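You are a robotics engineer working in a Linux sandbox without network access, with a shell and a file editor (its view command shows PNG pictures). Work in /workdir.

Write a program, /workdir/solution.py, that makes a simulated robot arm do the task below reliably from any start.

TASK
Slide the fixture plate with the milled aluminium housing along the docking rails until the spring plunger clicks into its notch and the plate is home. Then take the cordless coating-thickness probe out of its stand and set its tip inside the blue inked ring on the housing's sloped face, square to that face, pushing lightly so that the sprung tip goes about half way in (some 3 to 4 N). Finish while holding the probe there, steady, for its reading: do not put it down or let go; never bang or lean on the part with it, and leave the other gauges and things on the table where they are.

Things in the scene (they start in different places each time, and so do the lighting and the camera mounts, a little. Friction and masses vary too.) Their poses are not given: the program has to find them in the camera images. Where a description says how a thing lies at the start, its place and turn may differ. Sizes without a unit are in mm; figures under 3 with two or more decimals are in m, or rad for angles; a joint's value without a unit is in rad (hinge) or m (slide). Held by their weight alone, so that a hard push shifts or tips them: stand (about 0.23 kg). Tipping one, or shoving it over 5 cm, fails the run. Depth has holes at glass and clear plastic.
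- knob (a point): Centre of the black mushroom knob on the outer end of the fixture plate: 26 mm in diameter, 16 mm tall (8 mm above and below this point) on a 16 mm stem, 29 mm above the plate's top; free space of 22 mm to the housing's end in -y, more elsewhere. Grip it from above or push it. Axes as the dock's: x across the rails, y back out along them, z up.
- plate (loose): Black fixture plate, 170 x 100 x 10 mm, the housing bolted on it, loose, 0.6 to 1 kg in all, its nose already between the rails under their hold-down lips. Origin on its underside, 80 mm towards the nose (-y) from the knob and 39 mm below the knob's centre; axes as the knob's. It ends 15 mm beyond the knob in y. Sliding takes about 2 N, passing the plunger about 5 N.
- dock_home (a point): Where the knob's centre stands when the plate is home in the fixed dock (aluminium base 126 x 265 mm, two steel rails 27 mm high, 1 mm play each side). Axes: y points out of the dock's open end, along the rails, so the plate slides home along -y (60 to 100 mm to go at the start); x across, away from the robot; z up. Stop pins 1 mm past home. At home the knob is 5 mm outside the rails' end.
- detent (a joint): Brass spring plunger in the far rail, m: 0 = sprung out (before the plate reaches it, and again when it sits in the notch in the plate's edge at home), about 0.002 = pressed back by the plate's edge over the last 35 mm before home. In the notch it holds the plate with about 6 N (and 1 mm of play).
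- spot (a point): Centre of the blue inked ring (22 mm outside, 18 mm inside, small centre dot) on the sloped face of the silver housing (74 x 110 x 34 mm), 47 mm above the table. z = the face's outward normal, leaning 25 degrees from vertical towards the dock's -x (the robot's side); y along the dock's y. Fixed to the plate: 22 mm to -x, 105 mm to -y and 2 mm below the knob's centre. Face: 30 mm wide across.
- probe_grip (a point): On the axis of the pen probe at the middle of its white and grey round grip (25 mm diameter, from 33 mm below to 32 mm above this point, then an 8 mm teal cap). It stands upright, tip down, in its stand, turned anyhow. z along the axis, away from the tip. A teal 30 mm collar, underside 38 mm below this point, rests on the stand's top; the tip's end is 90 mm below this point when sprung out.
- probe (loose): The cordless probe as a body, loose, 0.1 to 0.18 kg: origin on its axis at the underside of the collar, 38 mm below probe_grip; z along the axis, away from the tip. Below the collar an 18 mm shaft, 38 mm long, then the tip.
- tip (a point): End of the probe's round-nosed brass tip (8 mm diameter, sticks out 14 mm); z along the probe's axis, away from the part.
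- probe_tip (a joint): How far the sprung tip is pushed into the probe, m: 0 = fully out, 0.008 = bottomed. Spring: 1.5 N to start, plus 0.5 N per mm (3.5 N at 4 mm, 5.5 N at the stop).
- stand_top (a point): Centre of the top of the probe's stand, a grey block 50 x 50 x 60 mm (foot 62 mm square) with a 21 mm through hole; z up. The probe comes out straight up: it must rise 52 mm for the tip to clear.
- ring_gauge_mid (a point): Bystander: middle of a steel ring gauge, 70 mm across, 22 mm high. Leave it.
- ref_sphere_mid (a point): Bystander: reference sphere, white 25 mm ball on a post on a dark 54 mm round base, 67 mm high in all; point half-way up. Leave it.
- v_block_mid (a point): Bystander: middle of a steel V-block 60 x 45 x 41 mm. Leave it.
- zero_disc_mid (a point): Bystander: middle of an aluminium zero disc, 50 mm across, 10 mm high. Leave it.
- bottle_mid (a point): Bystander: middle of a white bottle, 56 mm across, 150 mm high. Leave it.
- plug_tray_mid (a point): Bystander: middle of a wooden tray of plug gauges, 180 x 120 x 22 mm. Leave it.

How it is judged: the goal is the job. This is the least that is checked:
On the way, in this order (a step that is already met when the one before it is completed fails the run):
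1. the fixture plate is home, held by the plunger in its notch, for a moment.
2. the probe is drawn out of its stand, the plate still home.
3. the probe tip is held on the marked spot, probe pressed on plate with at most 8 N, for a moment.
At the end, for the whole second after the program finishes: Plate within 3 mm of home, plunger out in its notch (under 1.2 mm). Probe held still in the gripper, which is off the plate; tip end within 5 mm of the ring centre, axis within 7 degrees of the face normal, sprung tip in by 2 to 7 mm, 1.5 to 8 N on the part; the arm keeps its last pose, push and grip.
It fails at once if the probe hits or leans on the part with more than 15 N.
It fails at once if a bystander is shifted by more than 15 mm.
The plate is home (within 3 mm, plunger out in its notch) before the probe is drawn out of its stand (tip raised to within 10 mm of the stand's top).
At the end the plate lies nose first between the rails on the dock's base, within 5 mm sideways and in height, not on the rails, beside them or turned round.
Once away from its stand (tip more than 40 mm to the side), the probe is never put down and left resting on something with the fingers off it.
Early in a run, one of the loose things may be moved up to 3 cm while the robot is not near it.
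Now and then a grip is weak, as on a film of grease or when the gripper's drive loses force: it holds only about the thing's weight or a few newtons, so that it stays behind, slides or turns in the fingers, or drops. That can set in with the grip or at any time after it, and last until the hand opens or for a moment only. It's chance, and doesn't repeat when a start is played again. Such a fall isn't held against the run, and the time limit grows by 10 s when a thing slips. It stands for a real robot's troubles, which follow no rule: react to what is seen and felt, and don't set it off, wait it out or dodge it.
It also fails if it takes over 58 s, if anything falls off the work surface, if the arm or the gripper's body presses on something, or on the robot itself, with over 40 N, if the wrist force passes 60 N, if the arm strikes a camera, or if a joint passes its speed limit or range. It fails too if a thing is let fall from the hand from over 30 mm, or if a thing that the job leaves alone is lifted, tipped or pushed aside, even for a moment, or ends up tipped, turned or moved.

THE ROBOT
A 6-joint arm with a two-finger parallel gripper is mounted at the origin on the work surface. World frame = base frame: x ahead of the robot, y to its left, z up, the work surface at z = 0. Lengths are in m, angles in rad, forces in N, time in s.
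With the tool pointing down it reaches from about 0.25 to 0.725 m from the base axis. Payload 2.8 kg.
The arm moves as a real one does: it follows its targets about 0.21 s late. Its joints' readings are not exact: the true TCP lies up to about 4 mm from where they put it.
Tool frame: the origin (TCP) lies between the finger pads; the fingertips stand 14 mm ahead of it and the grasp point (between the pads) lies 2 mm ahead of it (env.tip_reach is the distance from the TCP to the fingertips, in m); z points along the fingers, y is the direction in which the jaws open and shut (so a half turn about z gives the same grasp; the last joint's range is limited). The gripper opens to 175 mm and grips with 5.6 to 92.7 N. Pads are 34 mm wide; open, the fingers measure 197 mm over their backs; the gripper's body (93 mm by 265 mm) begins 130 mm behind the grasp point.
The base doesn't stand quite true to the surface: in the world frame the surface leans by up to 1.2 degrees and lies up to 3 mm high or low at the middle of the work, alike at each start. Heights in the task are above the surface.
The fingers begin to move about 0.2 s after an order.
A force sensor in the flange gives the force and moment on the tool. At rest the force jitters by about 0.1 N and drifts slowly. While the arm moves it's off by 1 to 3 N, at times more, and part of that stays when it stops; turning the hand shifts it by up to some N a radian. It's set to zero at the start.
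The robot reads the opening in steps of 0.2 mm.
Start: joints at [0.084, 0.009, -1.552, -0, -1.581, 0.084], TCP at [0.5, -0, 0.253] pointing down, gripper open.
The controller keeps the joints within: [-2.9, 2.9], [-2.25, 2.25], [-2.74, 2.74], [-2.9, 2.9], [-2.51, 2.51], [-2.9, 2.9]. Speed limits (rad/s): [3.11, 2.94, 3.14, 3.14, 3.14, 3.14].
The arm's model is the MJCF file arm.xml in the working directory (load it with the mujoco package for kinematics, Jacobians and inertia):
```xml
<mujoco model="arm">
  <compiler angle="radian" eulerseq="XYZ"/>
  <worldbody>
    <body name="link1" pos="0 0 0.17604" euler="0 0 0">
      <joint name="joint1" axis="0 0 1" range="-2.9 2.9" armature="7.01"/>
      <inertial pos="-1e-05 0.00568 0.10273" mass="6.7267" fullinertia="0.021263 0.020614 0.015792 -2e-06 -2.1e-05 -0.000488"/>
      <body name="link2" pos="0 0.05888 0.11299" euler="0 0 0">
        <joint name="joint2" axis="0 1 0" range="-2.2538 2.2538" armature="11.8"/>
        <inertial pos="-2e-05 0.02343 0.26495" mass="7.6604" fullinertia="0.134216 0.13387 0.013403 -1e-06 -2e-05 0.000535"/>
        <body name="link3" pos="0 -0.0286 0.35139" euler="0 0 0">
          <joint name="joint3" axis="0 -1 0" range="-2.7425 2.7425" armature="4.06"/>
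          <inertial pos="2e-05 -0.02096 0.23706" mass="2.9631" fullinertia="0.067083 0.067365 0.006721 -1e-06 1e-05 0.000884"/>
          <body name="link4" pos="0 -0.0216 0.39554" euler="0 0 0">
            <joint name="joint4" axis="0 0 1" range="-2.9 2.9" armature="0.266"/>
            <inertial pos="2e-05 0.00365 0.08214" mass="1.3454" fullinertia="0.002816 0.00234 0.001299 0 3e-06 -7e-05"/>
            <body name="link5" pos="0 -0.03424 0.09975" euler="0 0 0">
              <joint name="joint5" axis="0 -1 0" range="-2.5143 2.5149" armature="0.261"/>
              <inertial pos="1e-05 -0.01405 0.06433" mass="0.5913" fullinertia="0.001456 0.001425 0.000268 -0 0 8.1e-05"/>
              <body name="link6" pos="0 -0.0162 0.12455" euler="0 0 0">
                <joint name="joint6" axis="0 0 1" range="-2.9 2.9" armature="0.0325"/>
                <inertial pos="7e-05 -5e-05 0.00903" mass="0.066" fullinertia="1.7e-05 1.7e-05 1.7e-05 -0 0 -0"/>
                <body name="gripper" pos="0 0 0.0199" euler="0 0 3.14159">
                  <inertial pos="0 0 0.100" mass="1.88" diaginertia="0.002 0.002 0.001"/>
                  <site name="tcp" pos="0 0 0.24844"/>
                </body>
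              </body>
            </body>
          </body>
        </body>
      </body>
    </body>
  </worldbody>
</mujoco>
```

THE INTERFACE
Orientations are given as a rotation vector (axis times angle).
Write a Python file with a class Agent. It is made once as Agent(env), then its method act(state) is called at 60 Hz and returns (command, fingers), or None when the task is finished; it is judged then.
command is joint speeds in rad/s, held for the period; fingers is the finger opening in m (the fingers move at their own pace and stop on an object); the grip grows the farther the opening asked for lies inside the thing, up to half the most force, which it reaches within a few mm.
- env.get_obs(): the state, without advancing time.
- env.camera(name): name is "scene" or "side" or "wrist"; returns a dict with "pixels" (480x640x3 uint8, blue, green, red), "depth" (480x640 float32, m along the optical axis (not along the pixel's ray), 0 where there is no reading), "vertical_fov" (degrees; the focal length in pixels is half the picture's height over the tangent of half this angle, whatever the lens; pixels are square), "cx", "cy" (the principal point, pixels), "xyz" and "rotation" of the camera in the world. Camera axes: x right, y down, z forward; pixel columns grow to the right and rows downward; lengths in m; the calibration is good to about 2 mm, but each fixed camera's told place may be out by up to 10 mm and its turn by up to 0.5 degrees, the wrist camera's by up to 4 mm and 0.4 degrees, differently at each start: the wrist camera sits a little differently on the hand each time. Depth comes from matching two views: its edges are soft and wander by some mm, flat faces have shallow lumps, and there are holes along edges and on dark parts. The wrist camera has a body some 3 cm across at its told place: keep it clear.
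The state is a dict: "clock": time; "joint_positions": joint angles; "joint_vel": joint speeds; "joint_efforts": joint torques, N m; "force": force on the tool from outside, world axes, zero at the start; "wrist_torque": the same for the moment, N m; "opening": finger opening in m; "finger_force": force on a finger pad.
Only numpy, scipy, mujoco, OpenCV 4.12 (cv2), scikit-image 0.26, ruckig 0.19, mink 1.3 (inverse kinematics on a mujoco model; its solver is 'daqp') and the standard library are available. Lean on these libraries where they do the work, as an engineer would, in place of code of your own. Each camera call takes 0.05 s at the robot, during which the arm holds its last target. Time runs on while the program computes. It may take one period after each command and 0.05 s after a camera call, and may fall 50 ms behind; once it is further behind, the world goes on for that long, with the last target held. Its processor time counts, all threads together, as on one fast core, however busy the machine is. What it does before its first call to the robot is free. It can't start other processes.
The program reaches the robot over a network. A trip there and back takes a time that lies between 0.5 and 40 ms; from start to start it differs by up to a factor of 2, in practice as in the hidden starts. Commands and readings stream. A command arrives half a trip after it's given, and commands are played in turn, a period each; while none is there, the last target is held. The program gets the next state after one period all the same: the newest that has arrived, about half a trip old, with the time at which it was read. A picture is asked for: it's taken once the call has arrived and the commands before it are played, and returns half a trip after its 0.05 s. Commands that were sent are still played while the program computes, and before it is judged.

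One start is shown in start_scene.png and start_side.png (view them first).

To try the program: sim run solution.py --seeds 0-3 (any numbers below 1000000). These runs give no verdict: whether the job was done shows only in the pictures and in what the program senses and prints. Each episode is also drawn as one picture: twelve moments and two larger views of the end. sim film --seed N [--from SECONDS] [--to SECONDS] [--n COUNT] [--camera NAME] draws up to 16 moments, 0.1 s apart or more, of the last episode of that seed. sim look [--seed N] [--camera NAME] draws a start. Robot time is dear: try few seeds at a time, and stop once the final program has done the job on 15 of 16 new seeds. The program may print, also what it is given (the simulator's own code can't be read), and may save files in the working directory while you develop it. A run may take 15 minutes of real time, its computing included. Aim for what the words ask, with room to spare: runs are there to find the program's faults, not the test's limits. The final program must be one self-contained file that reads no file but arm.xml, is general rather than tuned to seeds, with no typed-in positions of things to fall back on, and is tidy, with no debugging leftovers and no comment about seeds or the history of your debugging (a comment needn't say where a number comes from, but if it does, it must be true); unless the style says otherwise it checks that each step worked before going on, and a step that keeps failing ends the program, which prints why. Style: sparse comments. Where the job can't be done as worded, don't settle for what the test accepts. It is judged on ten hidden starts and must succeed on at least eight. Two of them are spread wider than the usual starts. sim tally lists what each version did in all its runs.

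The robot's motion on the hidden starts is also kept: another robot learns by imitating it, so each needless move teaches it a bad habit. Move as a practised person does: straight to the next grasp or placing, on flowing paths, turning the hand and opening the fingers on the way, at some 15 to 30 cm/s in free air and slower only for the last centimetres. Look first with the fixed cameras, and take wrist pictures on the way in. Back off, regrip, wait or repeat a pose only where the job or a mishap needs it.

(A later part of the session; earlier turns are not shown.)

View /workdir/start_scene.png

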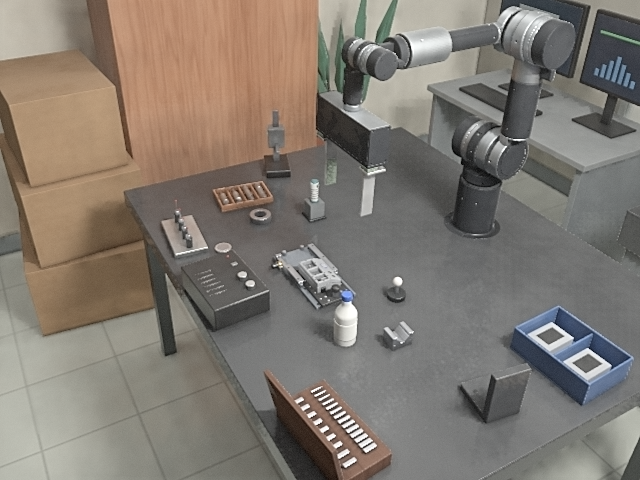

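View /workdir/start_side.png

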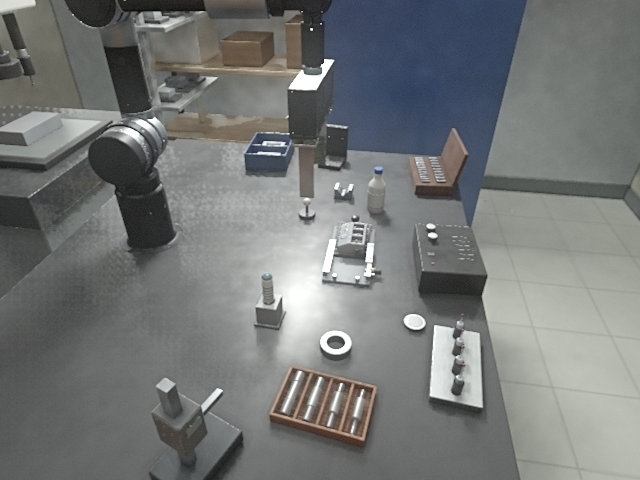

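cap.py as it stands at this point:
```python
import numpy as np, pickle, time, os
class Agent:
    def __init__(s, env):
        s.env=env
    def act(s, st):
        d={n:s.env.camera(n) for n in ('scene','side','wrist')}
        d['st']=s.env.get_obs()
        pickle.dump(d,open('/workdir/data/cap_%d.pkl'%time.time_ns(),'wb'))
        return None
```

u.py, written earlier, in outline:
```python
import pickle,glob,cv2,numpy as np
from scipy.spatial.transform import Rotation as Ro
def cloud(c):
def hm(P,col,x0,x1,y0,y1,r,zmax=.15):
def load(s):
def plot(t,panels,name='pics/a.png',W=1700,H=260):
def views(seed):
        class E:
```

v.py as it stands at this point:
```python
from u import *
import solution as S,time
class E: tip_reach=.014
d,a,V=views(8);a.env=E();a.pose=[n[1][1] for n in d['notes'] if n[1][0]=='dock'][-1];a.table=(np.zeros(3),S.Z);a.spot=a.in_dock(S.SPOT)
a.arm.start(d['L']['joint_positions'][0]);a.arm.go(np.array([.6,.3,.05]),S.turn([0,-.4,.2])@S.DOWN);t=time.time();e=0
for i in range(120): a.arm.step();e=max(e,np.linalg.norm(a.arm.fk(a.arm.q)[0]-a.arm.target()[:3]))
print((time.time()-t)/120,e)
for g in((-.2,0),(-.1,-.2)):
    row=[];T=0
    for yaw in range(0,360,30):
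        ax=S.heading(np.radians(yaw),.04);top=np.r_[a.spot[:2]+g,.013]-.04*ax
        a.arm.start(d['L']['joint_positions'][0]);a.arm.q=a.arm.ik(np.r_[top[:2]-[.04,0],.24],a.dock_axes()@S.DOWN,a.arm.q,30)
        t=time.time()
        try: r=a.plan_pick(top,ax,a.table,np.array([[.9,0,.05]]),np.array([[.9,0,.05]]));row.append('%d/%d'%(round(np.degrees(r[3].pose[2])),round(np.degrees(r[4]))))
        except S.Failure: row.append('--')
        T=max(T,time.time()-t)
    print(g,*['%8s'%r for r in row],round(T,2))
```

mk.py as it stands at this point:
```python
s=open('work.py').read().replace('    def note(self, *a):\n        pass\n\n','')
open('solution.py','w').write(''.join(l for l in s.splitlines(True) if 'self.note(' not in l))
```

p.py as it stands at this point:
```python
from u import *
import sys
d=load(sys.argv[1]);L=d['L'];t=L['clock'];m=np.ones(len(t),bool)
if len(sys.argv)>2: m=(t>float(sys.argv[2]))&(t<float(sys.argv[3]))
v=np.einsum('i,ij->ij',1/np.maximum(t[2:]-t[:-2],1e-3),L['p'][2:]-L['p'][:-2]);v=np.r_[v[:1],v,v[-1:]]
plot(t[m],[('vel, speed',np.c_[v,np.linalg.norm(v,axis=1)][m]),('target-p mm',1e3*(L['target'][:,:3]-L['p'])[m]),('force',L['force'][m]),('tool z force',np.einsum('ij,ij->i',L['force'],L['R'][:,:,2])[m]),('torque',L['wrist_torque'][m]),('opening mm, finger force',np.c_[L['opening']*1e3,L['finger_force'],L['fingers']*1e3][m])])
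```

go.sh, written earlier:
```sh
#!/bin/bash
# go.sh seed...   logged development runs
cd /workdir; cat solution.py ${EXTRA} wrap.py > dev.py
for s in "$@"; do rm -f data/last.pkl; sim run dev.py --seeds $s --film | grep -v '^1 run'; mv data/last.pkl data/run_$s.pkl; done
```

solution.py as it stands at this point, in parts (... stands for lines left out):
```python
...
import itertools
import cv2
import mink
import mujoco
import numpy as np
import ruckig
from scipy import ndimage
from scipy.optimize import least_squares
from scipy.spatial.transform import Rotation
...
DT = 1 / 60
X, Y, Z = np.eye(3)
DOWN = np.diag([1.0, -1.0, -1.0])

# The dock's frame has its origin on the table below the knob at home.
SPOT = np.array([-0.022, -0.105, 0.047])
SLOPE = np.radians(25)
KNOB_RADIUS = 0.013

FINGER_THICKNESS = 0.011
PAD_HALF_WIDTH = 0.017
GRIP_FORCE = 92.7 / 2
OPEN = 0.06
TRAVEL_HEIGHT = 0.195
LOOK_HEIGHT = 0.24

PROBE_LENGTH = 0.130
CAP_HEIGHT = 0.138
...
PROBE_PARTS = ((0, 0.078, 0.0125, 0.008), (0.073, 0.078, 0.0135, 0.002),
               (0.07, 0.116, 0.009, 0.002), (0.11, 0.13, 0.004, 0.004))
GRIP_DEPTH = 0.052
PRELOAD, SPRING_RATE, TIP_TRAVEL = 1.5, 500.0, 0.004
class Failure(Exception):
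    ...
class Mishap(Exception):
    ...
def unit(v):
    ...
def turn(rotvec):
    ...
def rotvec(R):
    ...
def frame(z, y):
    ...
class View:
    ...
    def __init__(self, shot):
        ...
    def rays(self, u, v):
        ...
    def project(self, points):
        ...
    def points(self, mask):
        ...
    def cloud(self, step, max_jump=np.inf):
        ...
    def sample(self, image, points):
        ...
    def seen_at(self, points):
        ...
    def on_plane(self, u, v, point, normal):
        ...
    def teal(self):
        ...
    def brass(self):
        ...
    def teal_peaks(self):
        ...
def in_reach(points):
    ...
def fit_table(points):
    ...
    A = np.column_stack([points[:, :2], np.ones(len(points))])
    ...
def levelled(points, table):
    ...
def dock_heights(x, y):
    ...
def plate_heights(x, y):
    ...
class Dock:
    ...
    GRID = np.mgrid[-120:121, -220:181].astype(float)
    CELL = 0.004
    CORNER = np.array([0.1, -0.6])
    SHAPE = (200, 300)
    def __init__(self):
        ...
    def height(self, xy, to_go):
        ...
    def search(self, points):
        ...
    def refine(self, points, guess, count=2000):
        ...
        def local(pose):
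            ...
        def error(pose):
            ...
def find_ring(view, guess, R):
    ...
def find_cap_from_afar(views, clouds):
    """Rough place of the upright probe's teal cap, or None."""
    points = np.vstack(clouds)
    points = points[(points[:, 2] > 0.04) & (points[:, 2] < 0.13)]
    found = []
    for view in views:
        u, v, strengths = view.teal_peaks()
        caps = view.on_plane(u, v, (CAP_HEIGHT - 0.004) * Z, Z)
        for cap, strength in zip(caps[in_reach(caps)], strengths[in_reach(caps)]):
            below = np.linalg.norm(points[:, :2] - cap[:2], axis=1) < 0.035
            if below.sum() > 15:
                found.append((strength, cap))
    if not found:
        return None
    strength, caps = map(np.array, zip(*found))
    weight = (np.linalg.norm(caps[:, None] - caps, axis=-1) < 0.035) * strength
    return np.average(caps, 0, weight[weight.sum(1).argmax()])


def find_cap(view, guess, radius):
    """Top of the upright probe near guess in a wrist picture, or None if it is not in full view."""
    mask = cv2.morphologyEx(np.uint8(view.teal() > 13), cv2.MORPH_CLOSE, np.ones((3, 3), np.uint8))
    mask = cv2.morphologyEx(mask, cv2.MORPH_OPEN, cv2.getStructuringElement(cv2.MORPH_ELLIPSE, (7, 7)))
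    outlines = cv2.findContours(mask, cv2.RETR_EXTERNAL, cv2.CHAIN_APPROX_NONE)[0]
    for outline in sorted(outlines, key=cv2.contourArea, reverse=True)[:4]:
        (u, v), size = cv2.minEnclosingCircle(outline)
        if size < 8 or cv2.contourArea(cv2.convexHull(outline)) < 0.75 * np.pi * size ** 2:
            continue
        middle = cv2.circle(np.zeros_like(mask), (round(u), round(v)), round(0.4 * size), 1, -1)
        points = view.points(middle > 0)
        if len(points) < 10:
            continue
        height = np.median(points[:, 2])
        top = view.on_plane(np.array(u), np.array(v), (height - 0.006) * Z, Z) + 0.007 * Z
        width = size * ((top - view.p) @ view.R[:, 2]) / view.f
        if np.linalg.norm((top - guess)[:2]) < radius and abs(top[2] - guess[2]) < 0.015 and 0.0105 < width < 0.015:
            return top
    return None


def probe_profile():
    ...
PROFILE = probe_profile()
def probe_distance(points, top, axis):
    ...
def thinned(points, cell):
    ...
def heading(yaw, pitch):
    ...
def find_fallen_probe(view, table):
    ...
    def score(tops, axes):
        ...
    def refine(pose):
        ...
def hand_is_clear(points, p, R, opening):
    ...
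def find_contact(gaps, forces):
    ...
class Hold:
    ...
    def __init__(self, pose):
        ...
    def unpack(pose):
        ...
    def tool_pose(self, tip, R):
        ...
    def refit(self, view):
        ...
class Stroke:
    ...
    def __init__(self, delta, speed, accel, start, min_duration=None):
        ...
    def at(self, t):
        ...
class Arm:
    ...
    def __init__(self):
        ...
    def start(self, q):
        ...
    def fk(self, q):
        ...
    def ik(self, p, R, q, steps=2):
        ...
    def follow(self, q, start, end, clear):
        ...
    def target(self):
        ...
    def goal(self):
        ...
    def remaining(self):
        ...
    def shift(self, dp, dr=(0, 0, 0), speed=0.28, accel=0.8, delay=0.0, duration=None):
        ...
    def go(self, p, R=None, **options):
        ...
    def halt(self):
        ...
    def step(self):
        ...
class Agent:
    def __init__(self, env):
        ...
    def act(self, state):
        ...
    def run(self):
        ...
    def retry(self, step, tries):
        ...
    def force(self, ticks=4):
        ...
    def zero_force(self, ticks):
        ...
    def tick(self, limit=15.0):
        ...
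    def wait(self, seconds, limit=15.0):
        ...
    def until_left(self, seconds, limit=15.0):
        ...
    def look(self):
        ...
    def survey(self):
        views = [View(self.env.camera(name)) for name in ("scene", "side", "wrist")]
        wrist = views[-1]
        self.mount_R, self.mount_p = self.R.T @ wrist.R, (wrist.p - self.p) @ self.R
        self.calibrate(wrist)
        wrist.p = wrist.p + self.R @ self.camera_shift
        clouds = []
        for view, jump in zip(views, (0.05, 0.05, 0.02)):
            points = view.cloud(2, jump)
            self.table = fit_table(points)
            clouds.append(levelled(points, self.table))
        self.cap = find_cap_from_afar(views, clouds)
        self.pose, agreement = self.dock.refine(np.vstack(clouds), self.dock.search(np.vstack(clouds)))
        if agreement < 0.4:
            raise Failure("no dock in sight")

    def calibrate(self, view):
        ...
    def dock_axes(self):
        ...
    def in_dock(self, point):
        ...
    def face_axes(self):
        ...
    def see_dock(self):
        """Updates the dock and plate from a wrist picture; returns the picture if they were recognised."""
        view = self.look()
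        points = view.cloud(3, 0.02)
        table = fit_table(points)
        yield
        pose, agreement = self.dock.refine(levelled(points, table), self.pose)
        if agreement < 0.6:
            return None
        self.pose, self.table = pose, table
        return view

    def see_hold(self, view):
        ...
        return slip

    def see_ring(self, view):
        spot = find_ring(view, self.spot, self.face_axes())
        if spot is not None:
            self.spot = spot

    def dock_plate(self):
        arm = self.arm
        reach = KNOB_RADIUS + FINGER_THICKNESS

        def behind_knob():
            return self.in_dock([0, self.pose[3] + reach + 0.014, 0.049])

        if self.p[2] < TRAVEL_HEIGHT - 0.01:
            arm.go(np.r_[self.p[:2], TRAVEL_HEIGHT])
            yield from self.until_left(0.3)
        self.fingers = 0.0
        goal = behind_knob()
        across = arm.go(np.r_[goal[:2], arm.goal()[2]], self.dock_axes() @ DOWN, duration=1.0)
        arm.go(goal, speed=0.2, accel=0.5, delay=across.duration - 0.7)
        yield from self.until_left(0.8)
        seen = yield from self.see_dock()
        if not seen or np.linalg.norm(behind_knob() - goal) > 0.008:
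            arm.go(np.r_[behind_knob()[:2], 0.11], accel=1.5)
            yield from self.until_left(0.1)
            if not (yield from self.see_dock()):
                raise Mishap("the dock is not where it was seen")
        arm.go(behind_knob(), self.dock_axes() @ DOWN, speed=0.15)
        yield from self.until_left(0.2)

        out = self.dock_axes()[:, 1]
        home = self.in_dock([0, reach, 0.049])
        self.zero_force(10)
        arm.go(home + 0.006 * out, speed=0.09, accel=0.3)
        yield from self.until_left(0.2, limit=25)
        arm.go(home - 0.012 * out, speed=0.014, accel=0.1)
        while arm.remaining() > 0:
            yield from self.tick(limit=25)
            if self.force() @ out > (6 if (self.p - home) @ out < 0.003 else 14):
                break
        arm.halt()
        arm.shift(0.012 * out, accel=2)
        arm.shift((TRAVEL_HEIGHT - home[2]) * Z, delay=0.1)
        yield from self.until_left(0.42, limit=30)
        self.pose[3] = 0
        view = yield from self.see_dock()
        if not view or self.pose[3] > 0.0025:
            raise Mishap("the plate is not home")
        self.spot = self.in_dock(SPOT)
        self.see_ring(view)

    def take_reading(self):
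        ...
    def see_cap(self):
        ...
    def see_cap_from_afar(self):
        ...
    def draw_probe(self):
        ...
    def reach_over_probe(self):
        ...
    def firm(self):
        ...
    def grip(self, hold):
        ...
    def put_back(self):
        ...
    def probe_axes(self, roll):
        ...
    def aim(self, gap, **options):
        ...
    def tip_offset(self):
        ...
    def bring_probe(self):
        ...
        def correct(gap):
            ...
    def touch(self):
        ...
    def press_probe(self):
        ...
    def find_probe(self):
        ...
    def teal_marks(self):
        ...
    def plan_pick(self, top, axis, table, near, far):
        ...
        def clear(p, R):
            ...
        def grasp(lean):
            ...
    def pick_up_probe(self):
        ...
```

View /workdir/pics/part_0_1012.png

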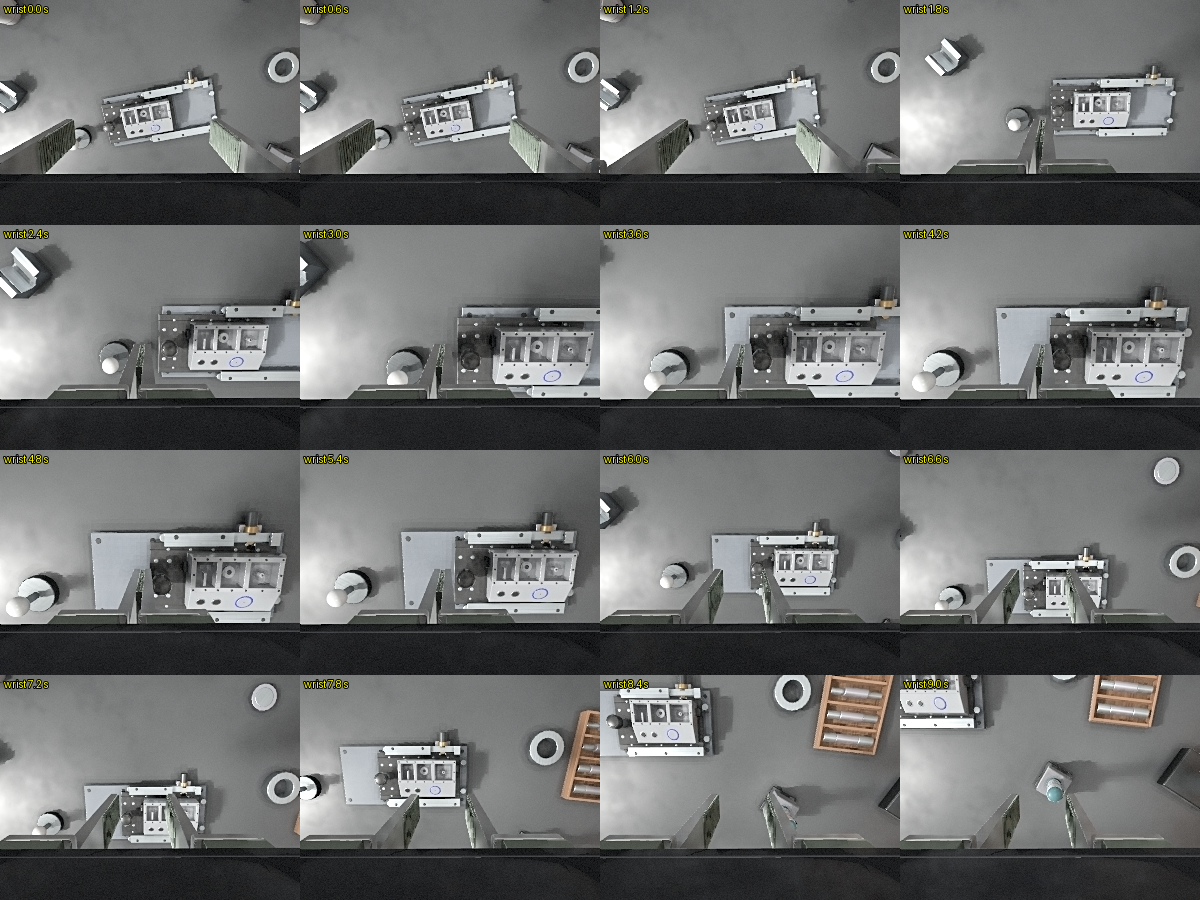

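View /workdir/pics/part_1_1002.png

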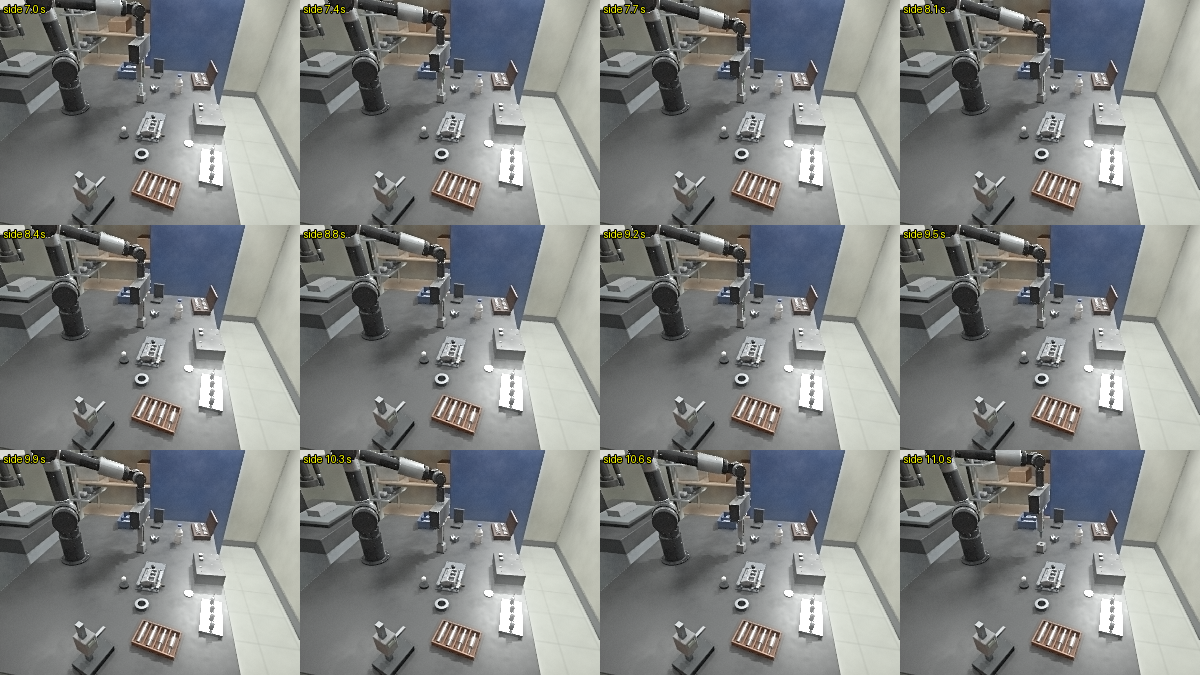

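```bash
cd /workdir; rm data/cap_*; sim run cap.py --seeds 1012 >/dev/null; cat > v.py <<'E'
from u import *
import solution as S
d=pickle.load(open(fs[0],'rb'))
vs=[S.View(d[n]) for n in('scene','side','wrist')];cl=[S.levelled(v.cloud(2,j),S.fit_table(v.cloud(2,j))) for v,j in zip(vs,(.05,.05,.02))]
P=np.vstack(cl);P=P[(P[:,2]>.04)&(P[:,2]<.13)]
for k,v in enumerate(vs):
    u,w,st=v.teal_peaks();C=v.on_plane(u,w,.134*S.Z,S.Z)
    for c,s,a,b_ in zip(C,st,u,w):
        b=np.linalg.norm(P[:,:2]-c[:2],axis=1)<.035
        if S.in_reach(c) and b.sum()>15: print(k,round(s),c,(a,b_),v.seen_at(c[None])[0],b.sum(),(P[b,2]>.08).sum())
D=S.Dock();pose,_=D.refine(cl[2],D.search(np.vstack(cl)));l=(cl[2][:,:2]-pose[:2])@S.turn(pose[2]*S.Z)[:2,:2]-[0,pose[3]]
m=(l[:,1]>.025)&(l[:,1]<.15)&(abs(l[:,0])<.05)&(cl[2][:,2]>.005)&(cl[2][:,2]<.08);print(pose,l[m].min(0),l[m].max(0))
E
python3 v.py
```

```text
0 7 [0.2515 0.6478 0.134 ] (np.int64(577), np.int64(336)) [0.1552 0.5906 0.0441] 96 0
0 7 [0.2599 0.5472 0.134 ] (np.int64(541), np.int64(312)) [0.1767 0.4894 0.0557] 76 0
0 7 [0.3259 0.5509 0.134 ] (np.int64(522), np.int64(322)) [0.2507 0.4953 0.0584] 31 0
0 7 [0.3119 0.6583 0.134 ] (np.int64(562), np.int64(348)) [0.2214 0.6022 0.0444] 43 0
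1 22 [ 0.3428 -0.3228  0.134 ] (np.int64(224), np.int64(291)) [ 0.346  -0.3297  0.1402] 112 30
2 7 [ 0.539  -0.0331  0.134 ] (np.int64(362), np.int64(191)) [ 0.5282 -0.0412  0.0316] 33 0
2 6 [ 0.4626 -0.0866  0.134 ] (np.int64(423), np.int64(280)) [ 0.4278 -0.1116  0.0273] 33 0
2 6 [ 0.4527 -0.0301  0.134 ] (np.int64(357), np.int64(291)) [ 0.4145 -0.0377  0.0263] 616 0
2 6 [0.5349 0.0022 0.134 ] (np.int64(319), np.int64(196)) [0.5225 0.0046 0.0281] 29 0
2 6 [ 0.5382 -0.0208  0.134 ] (np.int64(347), np.int64(192)) [ 0.527  -0.0253  0.0294] 28 0
2 6 [ 0.4617 -0.0704  0.134 ] (np.int64(404), np.int64(281)) [ 0.4272 -0.09    0.0291] 201 0
2 6 [ 0.4563 -0.0594  0.134 ] (np.int64(391), np.int64(287)) [ 0.4198 -0.0758  0.0279] 322 0
2 6 [ 0.4581 -0.0507  0.134 ] (np.int64(381), np.int64(285)) [ 0.4227 -0.0643  0.0296] 439 0
2 6 [ 0.5382 -0.0118  0.134 ] (np.int64(336), np.int64(192)) [ 0.5269 -0.0136  0.029 ] 16 0
2 6 [ 0.4536 -0.037   0.134 ] (np.int64(365), np.int64(290)) [ 0.4161 -0.0467  0.0275] 561 0
2 6 [ 0.5316 -0.0093  0.134 ] (np.int64(333), np.int64(200)) [ 0.5183 -0.0104  0.0285] 78 0
2 6 [ 0.4527 -0.0181  0.134 ] (np.int64(343), np.int64(291)) [ 0.4152 -0.0218  0.0283] 687 0
[0.4651 0.0028 0.1805 0.0883] [-0.0494  0.0252] [0.003  0.0973]
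```

```bash
cd /workdir; python3 - <<'E'
s=open('work.py').read()
def sub(a,b):
    global s
    assert a in s,a
    s=s.replace(a,b)
i=s.index('    found = []\n    for view in views');j=s.index('def find_cap(view')
s=s[:i]+'''    found = []
    for camera, view in enumerate(views):
        u, v, strengths = view.teal_peaks()
        caps = view.on_plane(u, v, (CAP_HEIGHT - 0.004) * Z, Z)
        keep = in_reach(caps) & (strengths > 8)
        for cap, strength in list(zip(caps[keep], strengths[keep]))[:40]:
            below = points[np.linalg.norm(points[:, :2] - cap[:2], axis=1) < 0.035]
            if len(below) > 15:
                found.append((camera, strength ** 2 * (1 if below[:, 2].max() > 0.08 else 0.3), cap))
    if not found:
        return None
    cameras, weights, caps = map(np.array, zip(*found))
    votes = (np.linalg.norm(caps[:, None] - caps, axis=-1) < 0.035) * weights
    support = sum((votes * (cameras == camera)).max(1) for camera in range(len(views)))
    return np.average(caps, 0, votes[support.argmax()])


'''+s[j:]
sub('''        self.pose, agreement = self.dock.refine(np.vstack(clouds), self.dock.search(np.vstack(clouds)))
''','''        self.pose, agreement = self.dock.refine(np.vstack(clouds), self.dock.search(np.vstack(clouds)))
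        self.around = clouds[-1]
''')
sub('''        pose, agreement = self.dock.refine(levelled(points, table), self.pose)
''','''        points = levelled(points, table)
        pose, agreement = self.dock.refine(points, self.pose)
''')
sub("        self.pose, self.table = pose, table\n","        self.pose, self.table, self.around = pose, table, points\n")
sub('''    def dock_plate(self):
        arm = self.arm
        reach = KNOB_RADIUS + FINGER_THICKNESS

        def behind_knob():
            return self.in_dock([0, self.pose[3] + reach + 0.014, 0.049])

''','''    def behind_knob(self):
        """Where the shut fingers come down to push: nearer the knob or to one side if something stands close."""
        tall = self.around[(self.around[:, 2] > 0.028) & (self.around[:, 2] < 0.08)]
        x, y = ((tall[:, :2] - self.pose[:2]) @ turn(self.pose[2] * Z)[:2, :2] - [0, self.pose[3]]).T
        x, y = x[y > 0.035], y[y > 0.035]

        def crowding(place):
            side, gap = place
            dx = np.maximum(np.abs(x - side) - PAD_HALF_WIDTH, 0)
            dy = np.maximum(y - (PUSH_REACH + gap + FINGER_THICKNESS), 0)
            return np.maximum(0.02 - np.hypot(dx, dy), 0).sum()

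        side, gap = min(((0, 0.012), (0, 0.007), (0.008, 0.007), (-0.008, 0.007)), key=crowding)
        return self.in_dock([side, self.pose[3] + PUSH_REACH + gap, KNOB_HEIGHT])

    def dock_plate(self):
        arm = self.arm
''')
sub("goal = behind_knob()","goal = self.behind_knob()")
sub("np.linalg.norm(behind_knob() - goal) > 0.008","np.linalg.norm(self.behind_knob() - goal) > 0.011")
sub("np.r_[behind_knob()[:2]","np.r_[self.behind_knob()[:2]")
sub("        arm.go(behind_knob(), self.dock_axes() @ DOWN, speed=0.15)\n        yield from self.until_left(0.2)\n",
    "        goal = self.behind_knob()\n        arm.go(goal, self.dock_axes() @ DOWN, speed=0.15)\n        yield from self.until_left(0.15)\n")
sub("        home = self.in_dock([0, reach, 0.049])\n","        home = goal + out * ((self.in_dock([0, PUSH_REACH, KNOB_HEIGHT]) - goal) @ out)\n")
sub("KNOB_RADIUS = 0.013\n","KNOB_RADIUS, KNOB_HEIGHT = 0.013, 0.049\n")
sub("PAD_HALF_WIDTH = 0.017\n","PUSH_REACH = KNOB_RADIUS + FINGER_THICKNESS\nPAD_HALF_WIDTH = 0.017\n")
open('work.py','w').write(s)
E
python3 mk.py; cat > v.py <<'E'
from u import *
import solution as S
for seed in list(range(21))+[None]:
    if seed is None: d=pickle.load(open(fs[0],'rb'));st=d['st'];cap=np.array([.343,-.323,0])
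    else:
        r=load(seed);d={n:c for t,n,c in r['shots'][:3]};st=r['log'][0];cap=[n[1][1] for n in r['notes'] if n[1][0]=='cap' and n[1][1] is not None][0]
    class E:
        def camera(s,n): return d[n]
    a=S.Agent(E());a.state=st;a.p,a.R=a.arm.fk(st['joint_positions']);a.survey()
    print(seed,((a.cap-cap)[:2]*1e3).round(),((a.behind_knob()-a.in_dock([0,a.pose[3]+S.PUSH_REACH,.049]))@a.dock_axes()*1e3).round())
E
python3 v.py; ./go.sh 1012 | cut -c1-150 | grep -v " hold \| ring "; python3 p.py 1012
```

View /workdir/pics/a.png

```text
0 [-21.   4.] [-0. 12.  0.]
1 [4. 4.] [-0. 12. -0.]
2 [-0.  6.] [-0. 12. -0.]
3 [ 4. -4.] [-0. 12. -0.]
4 [-8. -3.] [ 0. 12.  0.]
5 [0. 1.] [-0. 12.  0.]
6 [4. 8.] [ 0. 12. -0.]
7 [-12.   8.] [-0. 12.  0.]
8 [-2. -7.] [-0. 12.  0.]
9 [-1.  6.] [ 0. 12. -0.]
10 [1. 7.] [ 0. 12.  0.]
11 [-3. -5.] [ 0. 12.  0.]
12 [-12.   7.] [-0. 12.  0.]
13 [-10.   7.] [ 0. 12. -0.]
14 [-0. 13.] [-0. 12.  0.]
15 [2. 7.] [-0. 12. -0.]
16 [12. 34.] [-0. 12. -0.]
17 [ 7. -5.] [-0. 12. -0.]
18 [ 2. 31.] [ 0. 12.  0.]
19 [ 5. -2.] [ 0. 12.  0.]
20 [-1.  1.] [-0. 12. -0.]
None [-0.  0.] [ 0. 12. -0.]
seed 1012: ran (17.76 s, 0.24 s of it while the program computed)
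  peaks (forces smoothed over 0.04 s; joint_speed as a share of its limit): {'wrist_N': 12.92, 'joint_speed': 0.27}
  printed:
    0.00 survey [0.0014 0.0037 0.    ] [ 0.3428 -0.3228  0.134 ] [ 0.4664 -0.0008  0.1797  0.0877] 0.7857
    1.55 dock [0.4668 0.0001 0.1899 0.0879] 0.8566 (array([-0.    , -0.    , -0.0033]), array([-0.0115,  0.0054,  0.9999]))
    4.37 stop -0.0005 -0.004
    5.15 dock [ 0.4658 -0.0004  0.1864  0.0006] 0.8634 (array([-0.   , -0.   , -0.003]), array([-0.0108,  0.0061,  0.9999]))
    6.40 cap None
    6.90 cap None
    7.30 cap [ 0.3509 -0.3373  0.1422]
    7.93 cap [ 0.3507 -0.3374  0.1419]
    At 9.7 s: the grip gave way as the probe was drawn.
    10.22 cap [ 0.351  -0.3375  0.142 ]
    15.57 contact (np.float64(-0.00044360017462505616), np.float64(-0.24745431995528375))
    16.41 press [ 0.0007 -0.0004 -0.0042] 0.0737 0.0039 3.4889
    Holding the probe 0.8 mm from the mark, tip in by 3.9 mm.
seed 1012 drawn, picture: /workdir/pics/film_58_1012.png
```

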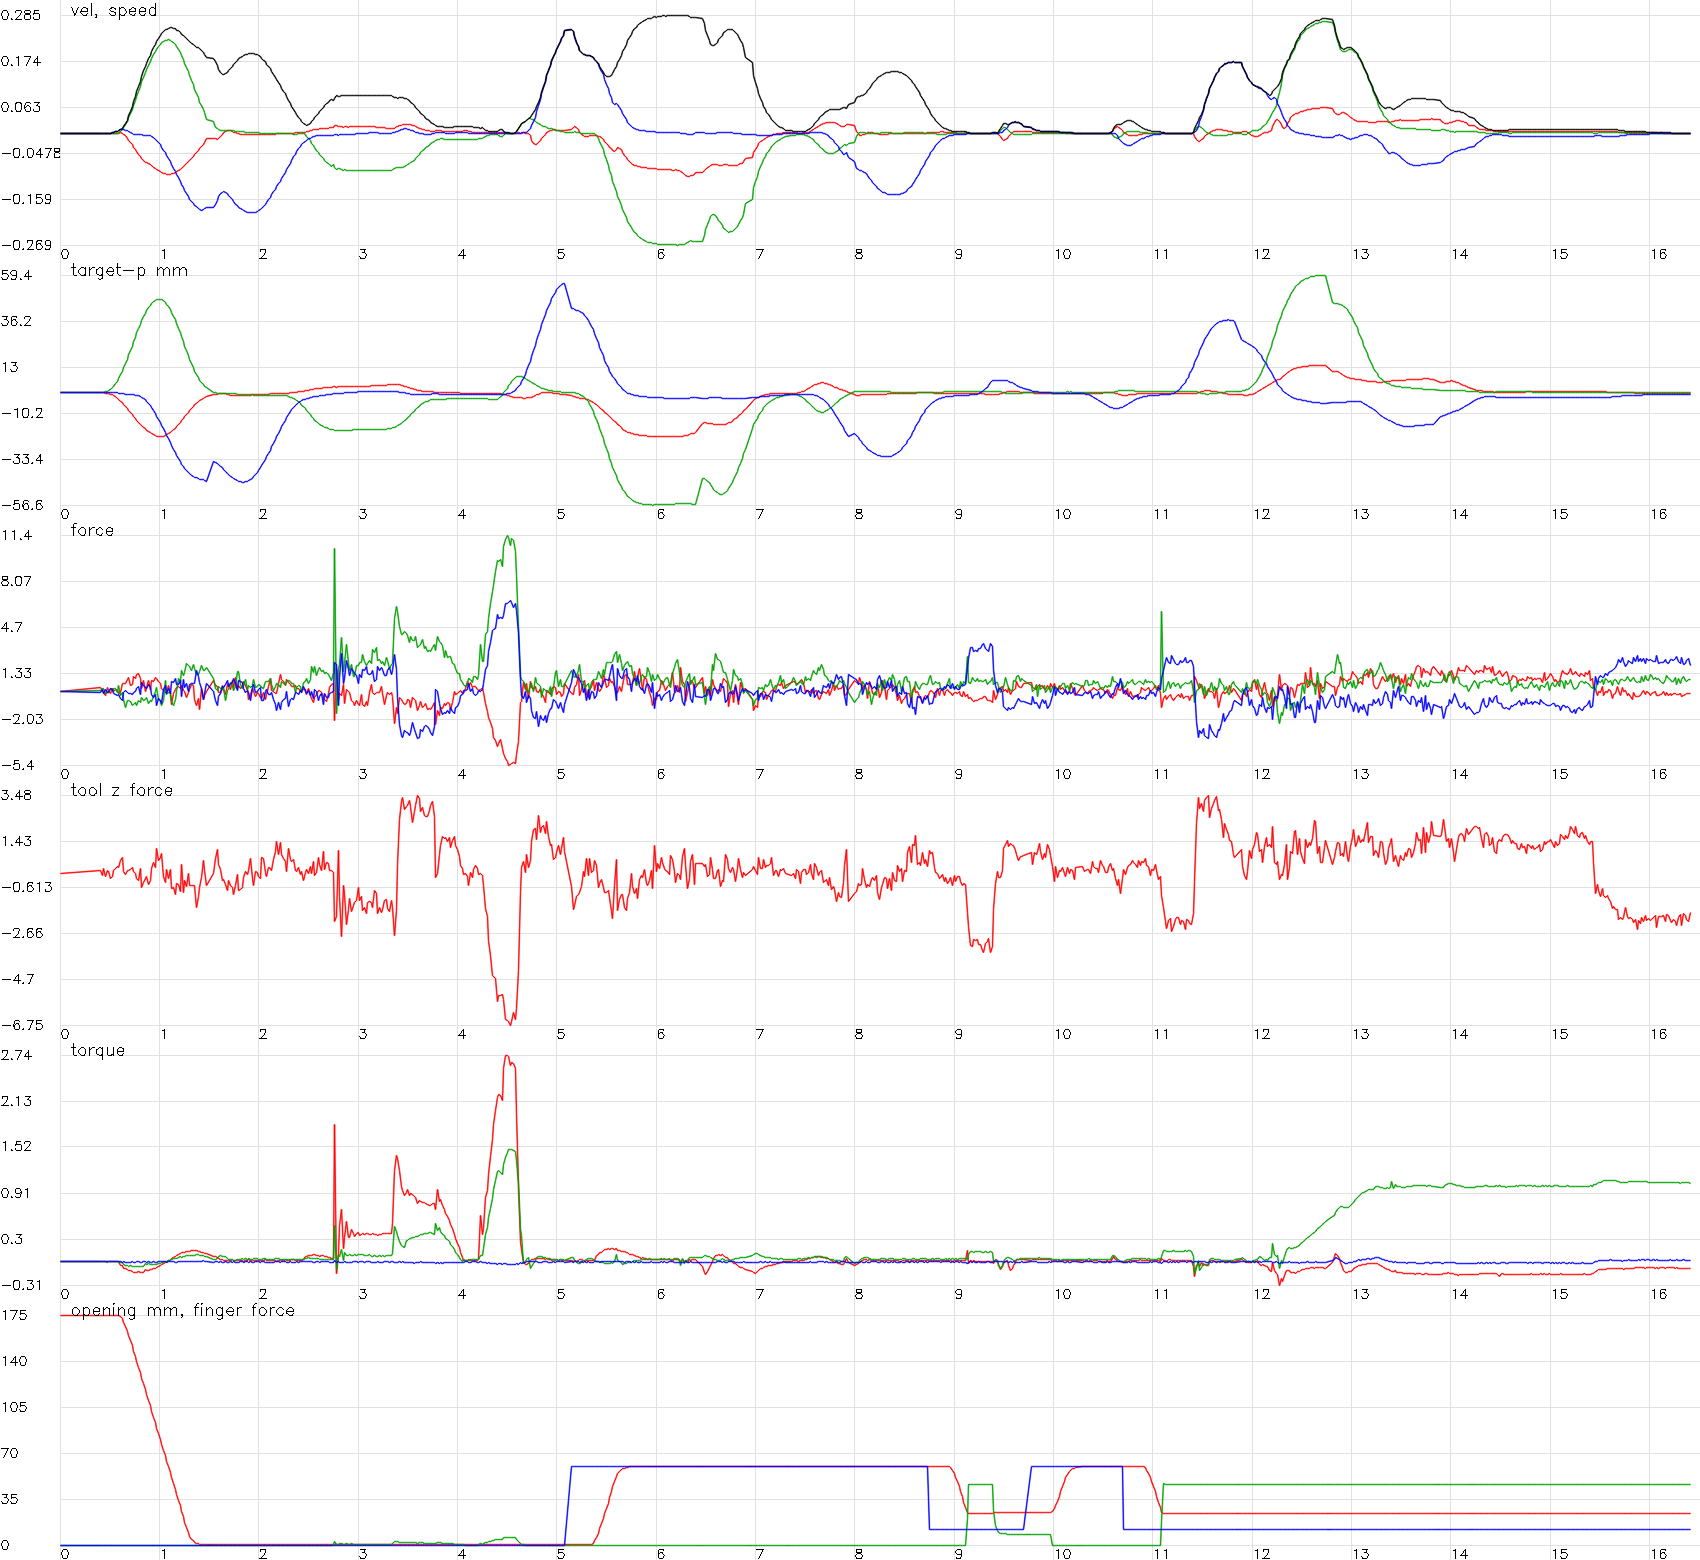

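```bash
cd /workdir; sed -i 's/self.cap = find_cap_from_afar(views, clouds)/self.cap = find_cap_from_afar(views[:2], clouds)/' work.py; python3 mk.py; python3 v.py | cut -d']' -f1 | tr '\n' ';'; python3 - <<'E'
from u import *
import solution as S
d,a,V=views(1012);n=[n[1] for n in d['notes'] if n[1][0]=='dock'][0];a.pose,a.table=n[1],n[3]
a.around=S.levelled(V[1].cloud(3,.02),a.table);print('\ntouchdown',(a.behind_knob()-a.in_dock([0,a.pose[3]+S.PUSH_REACH,.049]))@a.dock_axes())
E
sim run solution.py --seeds 2001-2008 --film | grep -v "printed:\|drawn,"
```

```text
0 [-21.   4.;1 [4. 4.;2 [ 4. 18.;3 [ 4. -4.;4 [-8. -3.;5 [-7. -5.;6 [4. 8.;7 [-12.   8.;8 [-2. -7.;9 [ 1. 16.;10 [-1. 17.;11 [-3. -5.;12 [-12.   7.;13 [-10.   7.;14 [-1.  4.;15 [ 0. 18.;16 [12. 34.;17 [ 8. -1.;18 [-2. 23.;19 [-7. -2.;20 [-4. -6.;None [-0.  0.;
touchdown [-0.     0.012  0.   ]
seed 2001: ran (15.21 s, 0.5 s of it while the program computed)
  peaks (forces smoothed over 0.04 s; joint_speed as a share of its limit): {'wrist_N': 13.01, 'joint_speed': 0.23}
    Holding the probe 0.9 mm from the mark, tip in by 3.7 mm.
seed 2002: ran (17.2 s, 0.32 s of it while the program computed)
  peaks (forces smoothed over 0.04 s; joint_speed as a share of its limit): {'wrist_N': 10.94, 'joint_speed': 0.33}
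    Holding the probe 0.9 mm from the mark, tip in by 3.6 mm.
seed 2003: ran (14.78 s, 0.48 s of it while the program computed)
  peaks (forces smoothed over 0.04 s; joint_speed as a share of its limit): {'wrist_N': 12.51, 'joint_speed': 0.18}
    Holding the probe 0.9 mm from the mark, tip in by 3.7 mm.
seed 2004: ran (16.71 s, 0.65 s of it while the program computed)
  peaks (forces smoothed over 0.04 s; joint_speed as a share of its limit): {'wrist_N': 14.75, 'joint_speed': 0.4}
    At 8.9 s: the grip gave way as the probe was drawn.
    Holding the probe 1.0 mm from the mark, tip in by 3.5 mm.
seed 2005: ran (17.14 s, 0.1 s of it while the program computed)
  peaks (forces smoothed over 0.04 s; joint_speed as a share of its limit): {'wrist_N': 10.61, 'joint_speed': 0.18}
    Holding the probe 0.6 mm from the mark, tip in by 3.7 mm.
seed 2006: ran (16.08 s, 0.36 s of it while the program computed)
  peaks (forces smoothed over 0.04 s; joint_speed as a share of its limit): {'wrist_N': 10.22, 'joint_speed': 0.22}
    Holding the probe 0.9 mm from the mark, tip in by 4.1 mm.
seed 2007: ran (15.32 s, 0.53 s of it while the program computed)
  peaks (forces smoothed over 0.04 s; joint_speed as a share of its limit): {'wrist_N': 12.63, 'joint_speed': 0.2}
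    Holding the probe 0.9 mm from the mark, tip in by 3.4 mm.
seed 2008: ran (16.82 s, 0.69 s of it while the program computed)
  peaks (forces smoothed over 0.04 s; joint_speed as a share of its limit): {'wrist_N': 10.84, 'joint_speed': 0.38}
    Holding the probe 0.8 mm from the mark, tip in by 3.8 mm.
8 run
```

```bash
cd /workdir; python3 - <<'E'
from u import *
import solution as S
d,a,V=views(1012);n=[n[1] for n in d['notes'] if n[1][0]=='dock'][0];a.pose,a.table=n[1],n[3]
P=S.levelled(V[1].cloud(3,.02),a.table);P=P[(P[:,2]>.028)&(P[:,2]<.08)]
l=(P[:,:2]-a.pose[:2])@S.turn(a.pose[2]*S.Z)[:2,:2]-[0,a.pose[3]];m=(l[:,1]>.035)&(l[:,1]<.15)&(abs(l[:,0])<.07)
print(m.sum(),l[m].min(0),l[m].max(0),P[m,2].max())
a.around=np.vstack([P,P-np.r_[S.turn(a.pose[2]*S.Z)[:2,1]*.018,0]*m[:,None]]);print('sphere 18 mm closer:',(a.behind_knob()-a.in_dock([0,a.pose[3]+S.PUSH_REACH,.049]))@a.dock_axes())
r=load(16)
for t,n,c in r['shots'][:2]:
    v=S.View(c);u,w,st=v.teal_peaks();C=v.on_plane(u,w,.134*S.Z,S.Z);k=np.linalg.norm(C[:,:2]-[.424,-.161],axis=1)<.08;print(n,C[k],st[k])
E
sim run solution.py --seeds 2009-2016 --film | grep -v "printed:\|drawn,"; sim tally solution.py | tail -1; python3 - <<'E'
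import cv2,glob,numpy as np
ims=[]
for s in range(2001,2017):
    im=cv2.imread(glob.glob(f'pics/film_*_{s}.png')[0])[675:,:600][130:350,170:460]
    im=cv2.resize(im,None,fx=1.5,fy=1.5,interpolation=cv2.INTER_CUBIC);cv2.putText(im,str(s),(5,20),0,.7,(0,255,255),2);ims.append(im)
cv2.imwrite('pics/a.png',np.vstack([np.hstack(ims[i:i+4]) for i in range(0,16,4)]))
E
```

View /workdir/pics/a.png

```text
53 [-0.0315  0.0773] [-0.0134  0.0993] 0.06691993392585763
sphere 18 mm closer: [ 0.008  0.007 -0.   ]
scene [[ 0.436  -0.1262  0.134 ]] [23.0198]
side [[ 0.4212 -0.1687  0.134 ]] [20.7801]
seed 2009: ran (17.49 s, 0.62 s of it while the program computed)
  peaks (forces smoothed over 0.04 s; joint_speed as a share of its limit): {'wrist_N': 10.85, 'joint_speed': 0.29}
    Holding the probe 0.9 mm from the mark, tip in by 3.6 mm.
seed 2010: ran (15.91 s, 0.19 s of it while the program computed)
  peaks (forces smoothed over 0.04 s; joint_speed as a share of its limit): {'wrist_N': 9.63, 'joint_speed': 0.3}
    Holding the probe 1.0 mm from the mark, tip in by 3.8 mm.
seed 2011: ran (15.38 s, 0.44 s of it while the program computed)
  peaks (forces smoothed over 0.04 s; joint_speed as a share of its limit): {'wrist_N': 10.67, 'joint_speed': 0.19}
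    Holding the probe 1.0 mm from the mark, tip in by 4.0 mm.
seed 2012: ran (17.29 s, 0.47 s of it while the program computed)
  peaks (forces smoothed over 0.04 s; joint_speed as a share of its limit): {'wrist_N': 9.86, 'joint_speed': 0.43}
    At 9.1 s: the grip gave way as the probe was drawn.
    Holding the probe 1.2 mm from the mark, tip in by 3.9 mm.
seed 2013: ran (14.8 s, 0.31 s of it while the program computed)
  peaks (forces smoothed over 0.04 s; joint_speed as a share of its limit): {'wrist_N': 12.59, 'joint_speed': 0.29}
    Holding the probe 1.0 mm from the mark, tip in by 3.7 mm.
seed 2014: ran (17.39 s, 0.52 s of it while the program computed)
  peaks (forces smoothed over 0.04 s; joint_speed as a share of its limit): {'wrist_N': 8.54, 'joint_speed': 0.27}
    Holding the probe 1.0 mm from the mark, tip in by 3.7 mm.
seed 2015: ran (16.72 s, 0.28 s of it while the program computed)
  peaks (forces smoothed over 0.04 s; joint_speed as a share of its limit): {'wrist_N': 10.41, 'joint_speed': 0.27}
    Holding the probe 0.5 mm from the mark, tip in by 3.8 mm.
seed 2016: ran (17.62 s, 0.53 s of it while the program computed)
  peaks (forces smoothed over 0.04 s; joint_speed as a share of its limit): {'wrist_N': 9.86, 'joint_speed': 0.28}
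    Holding the probe 1.0 mm from the mark, tip in by 3.7 mm.
8 run
version 19, solution.py as it stands: 16 runs, on seeds 2001-2016; peak wrist force 15 N, highest fall 0 mm, largest shift of a thing to be left alone 0 mm
```

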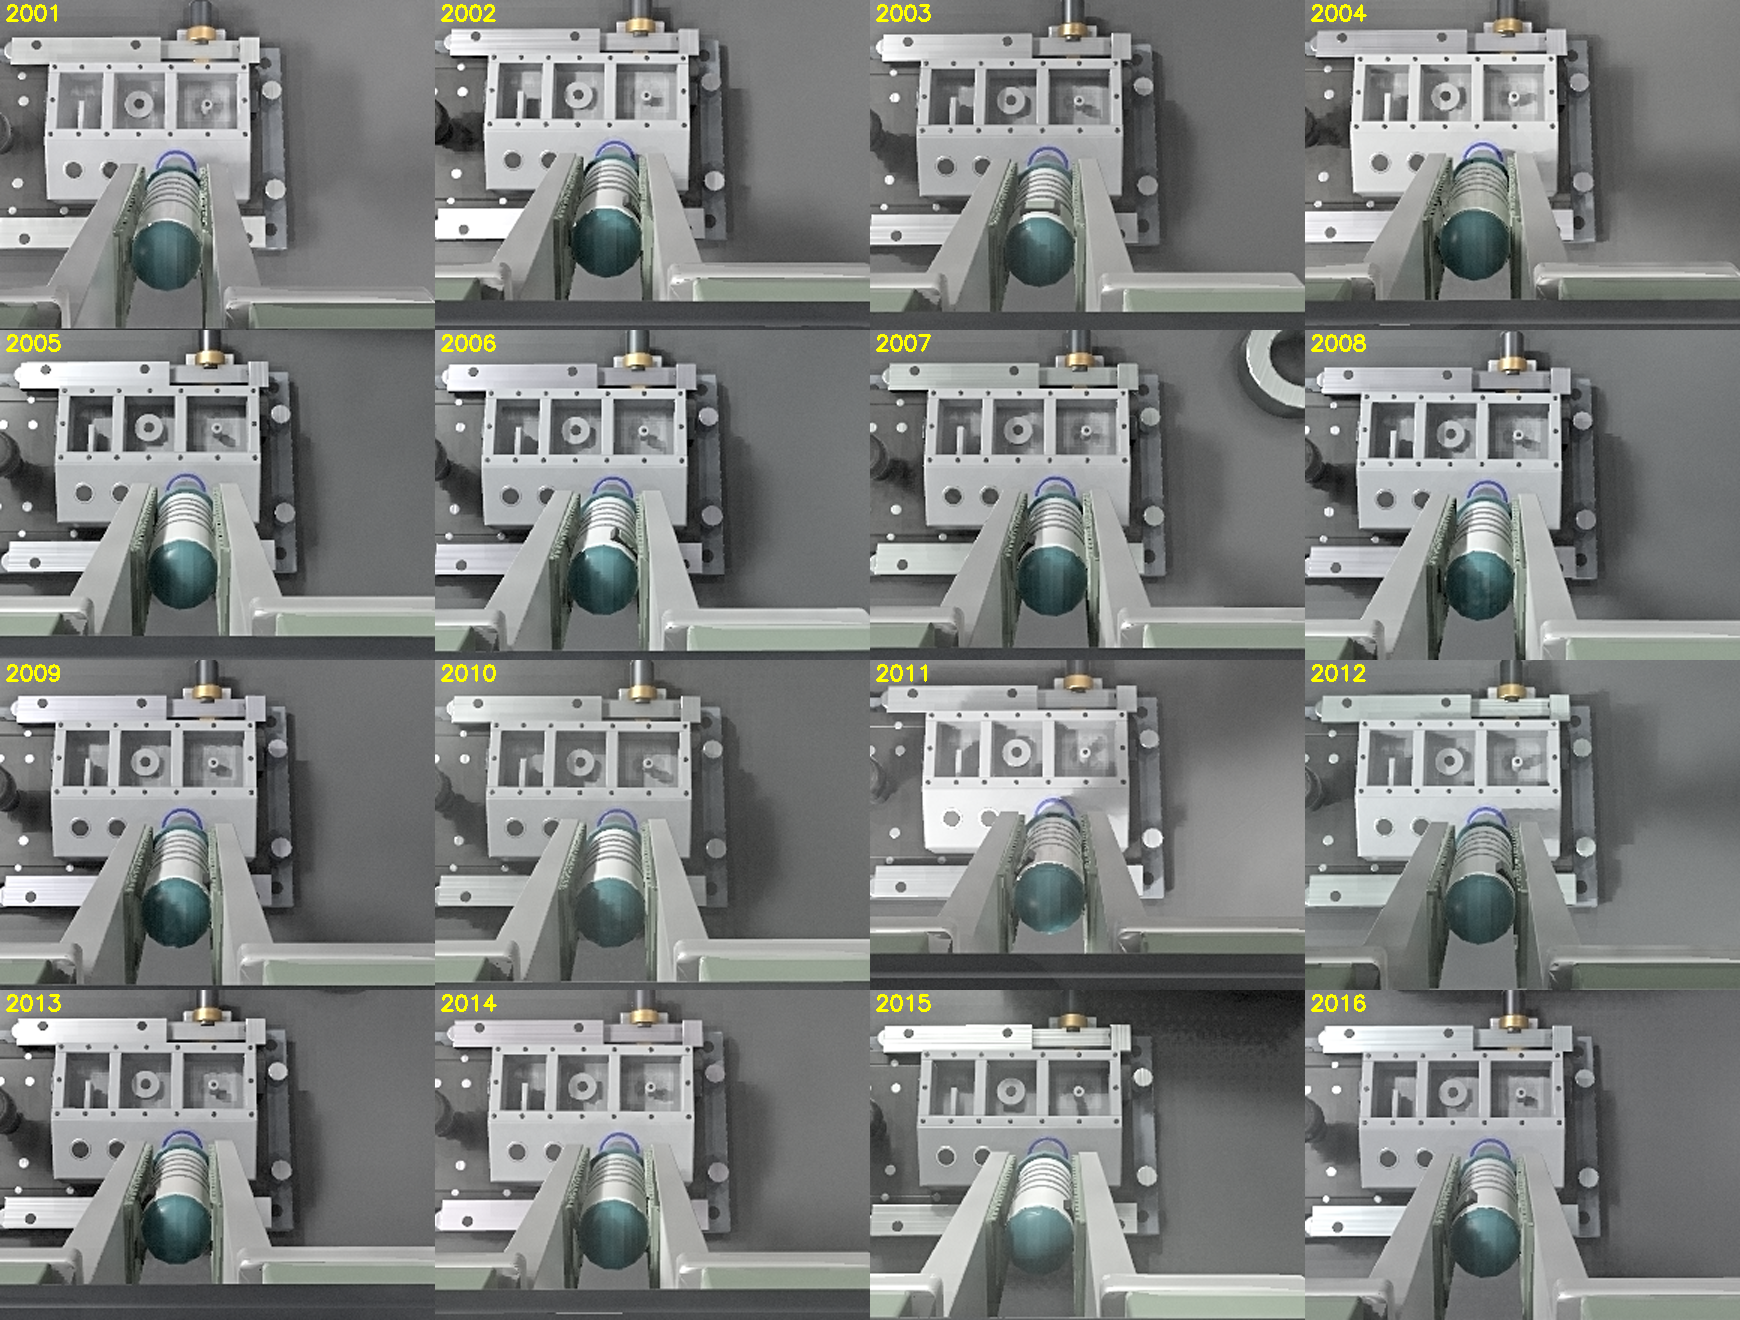

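```bash
cd /workdir; rm -rf data __pycache__ cap.py dev.py drop.py weak.py loose.py wrap.py work.py mk.py go.sh delay.txt p.py s.py t.py u.py v.py; ls; grep -n "print(\|open(\|#" solution.py; sim tally solution.py | tail -1
```

```text
arm.xml
pics
solution.py
start_scene.png
start_side.png
19:# The dock's frame has its origin on the table below the knob at home.
34:# Grip with cap, collar, shaft and tip: start and end from the top, radius, edge rounding.
363:    # The cap and the collar look alike from afar, so each pose is also tried the other way round.
438:        # Soft depth edges make the domed cap look a millimetre lower than it is.
555:            print(f"Giving up: {failure}.")
571:                print(f"At {self.state['clock']:.1f} s: {mishap}.")
675:            # Depth tells the lean to a degree or two only; a probe from the stand is known to be upright.
916:            # A weak grip can hide the touch; the push is then set by sight alone.
927:                print(f"Holding the probe {1000 * miss:.1f} mm from the mark, tip in by {1000 * travel:.1f} mm.")
version 19, solution.py as it stands: 16 runs, on seeds 2001-2016; peak wrist force 15 N, highest fall 0 mm, largest shift of a thing to be left alone 0 mm
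```

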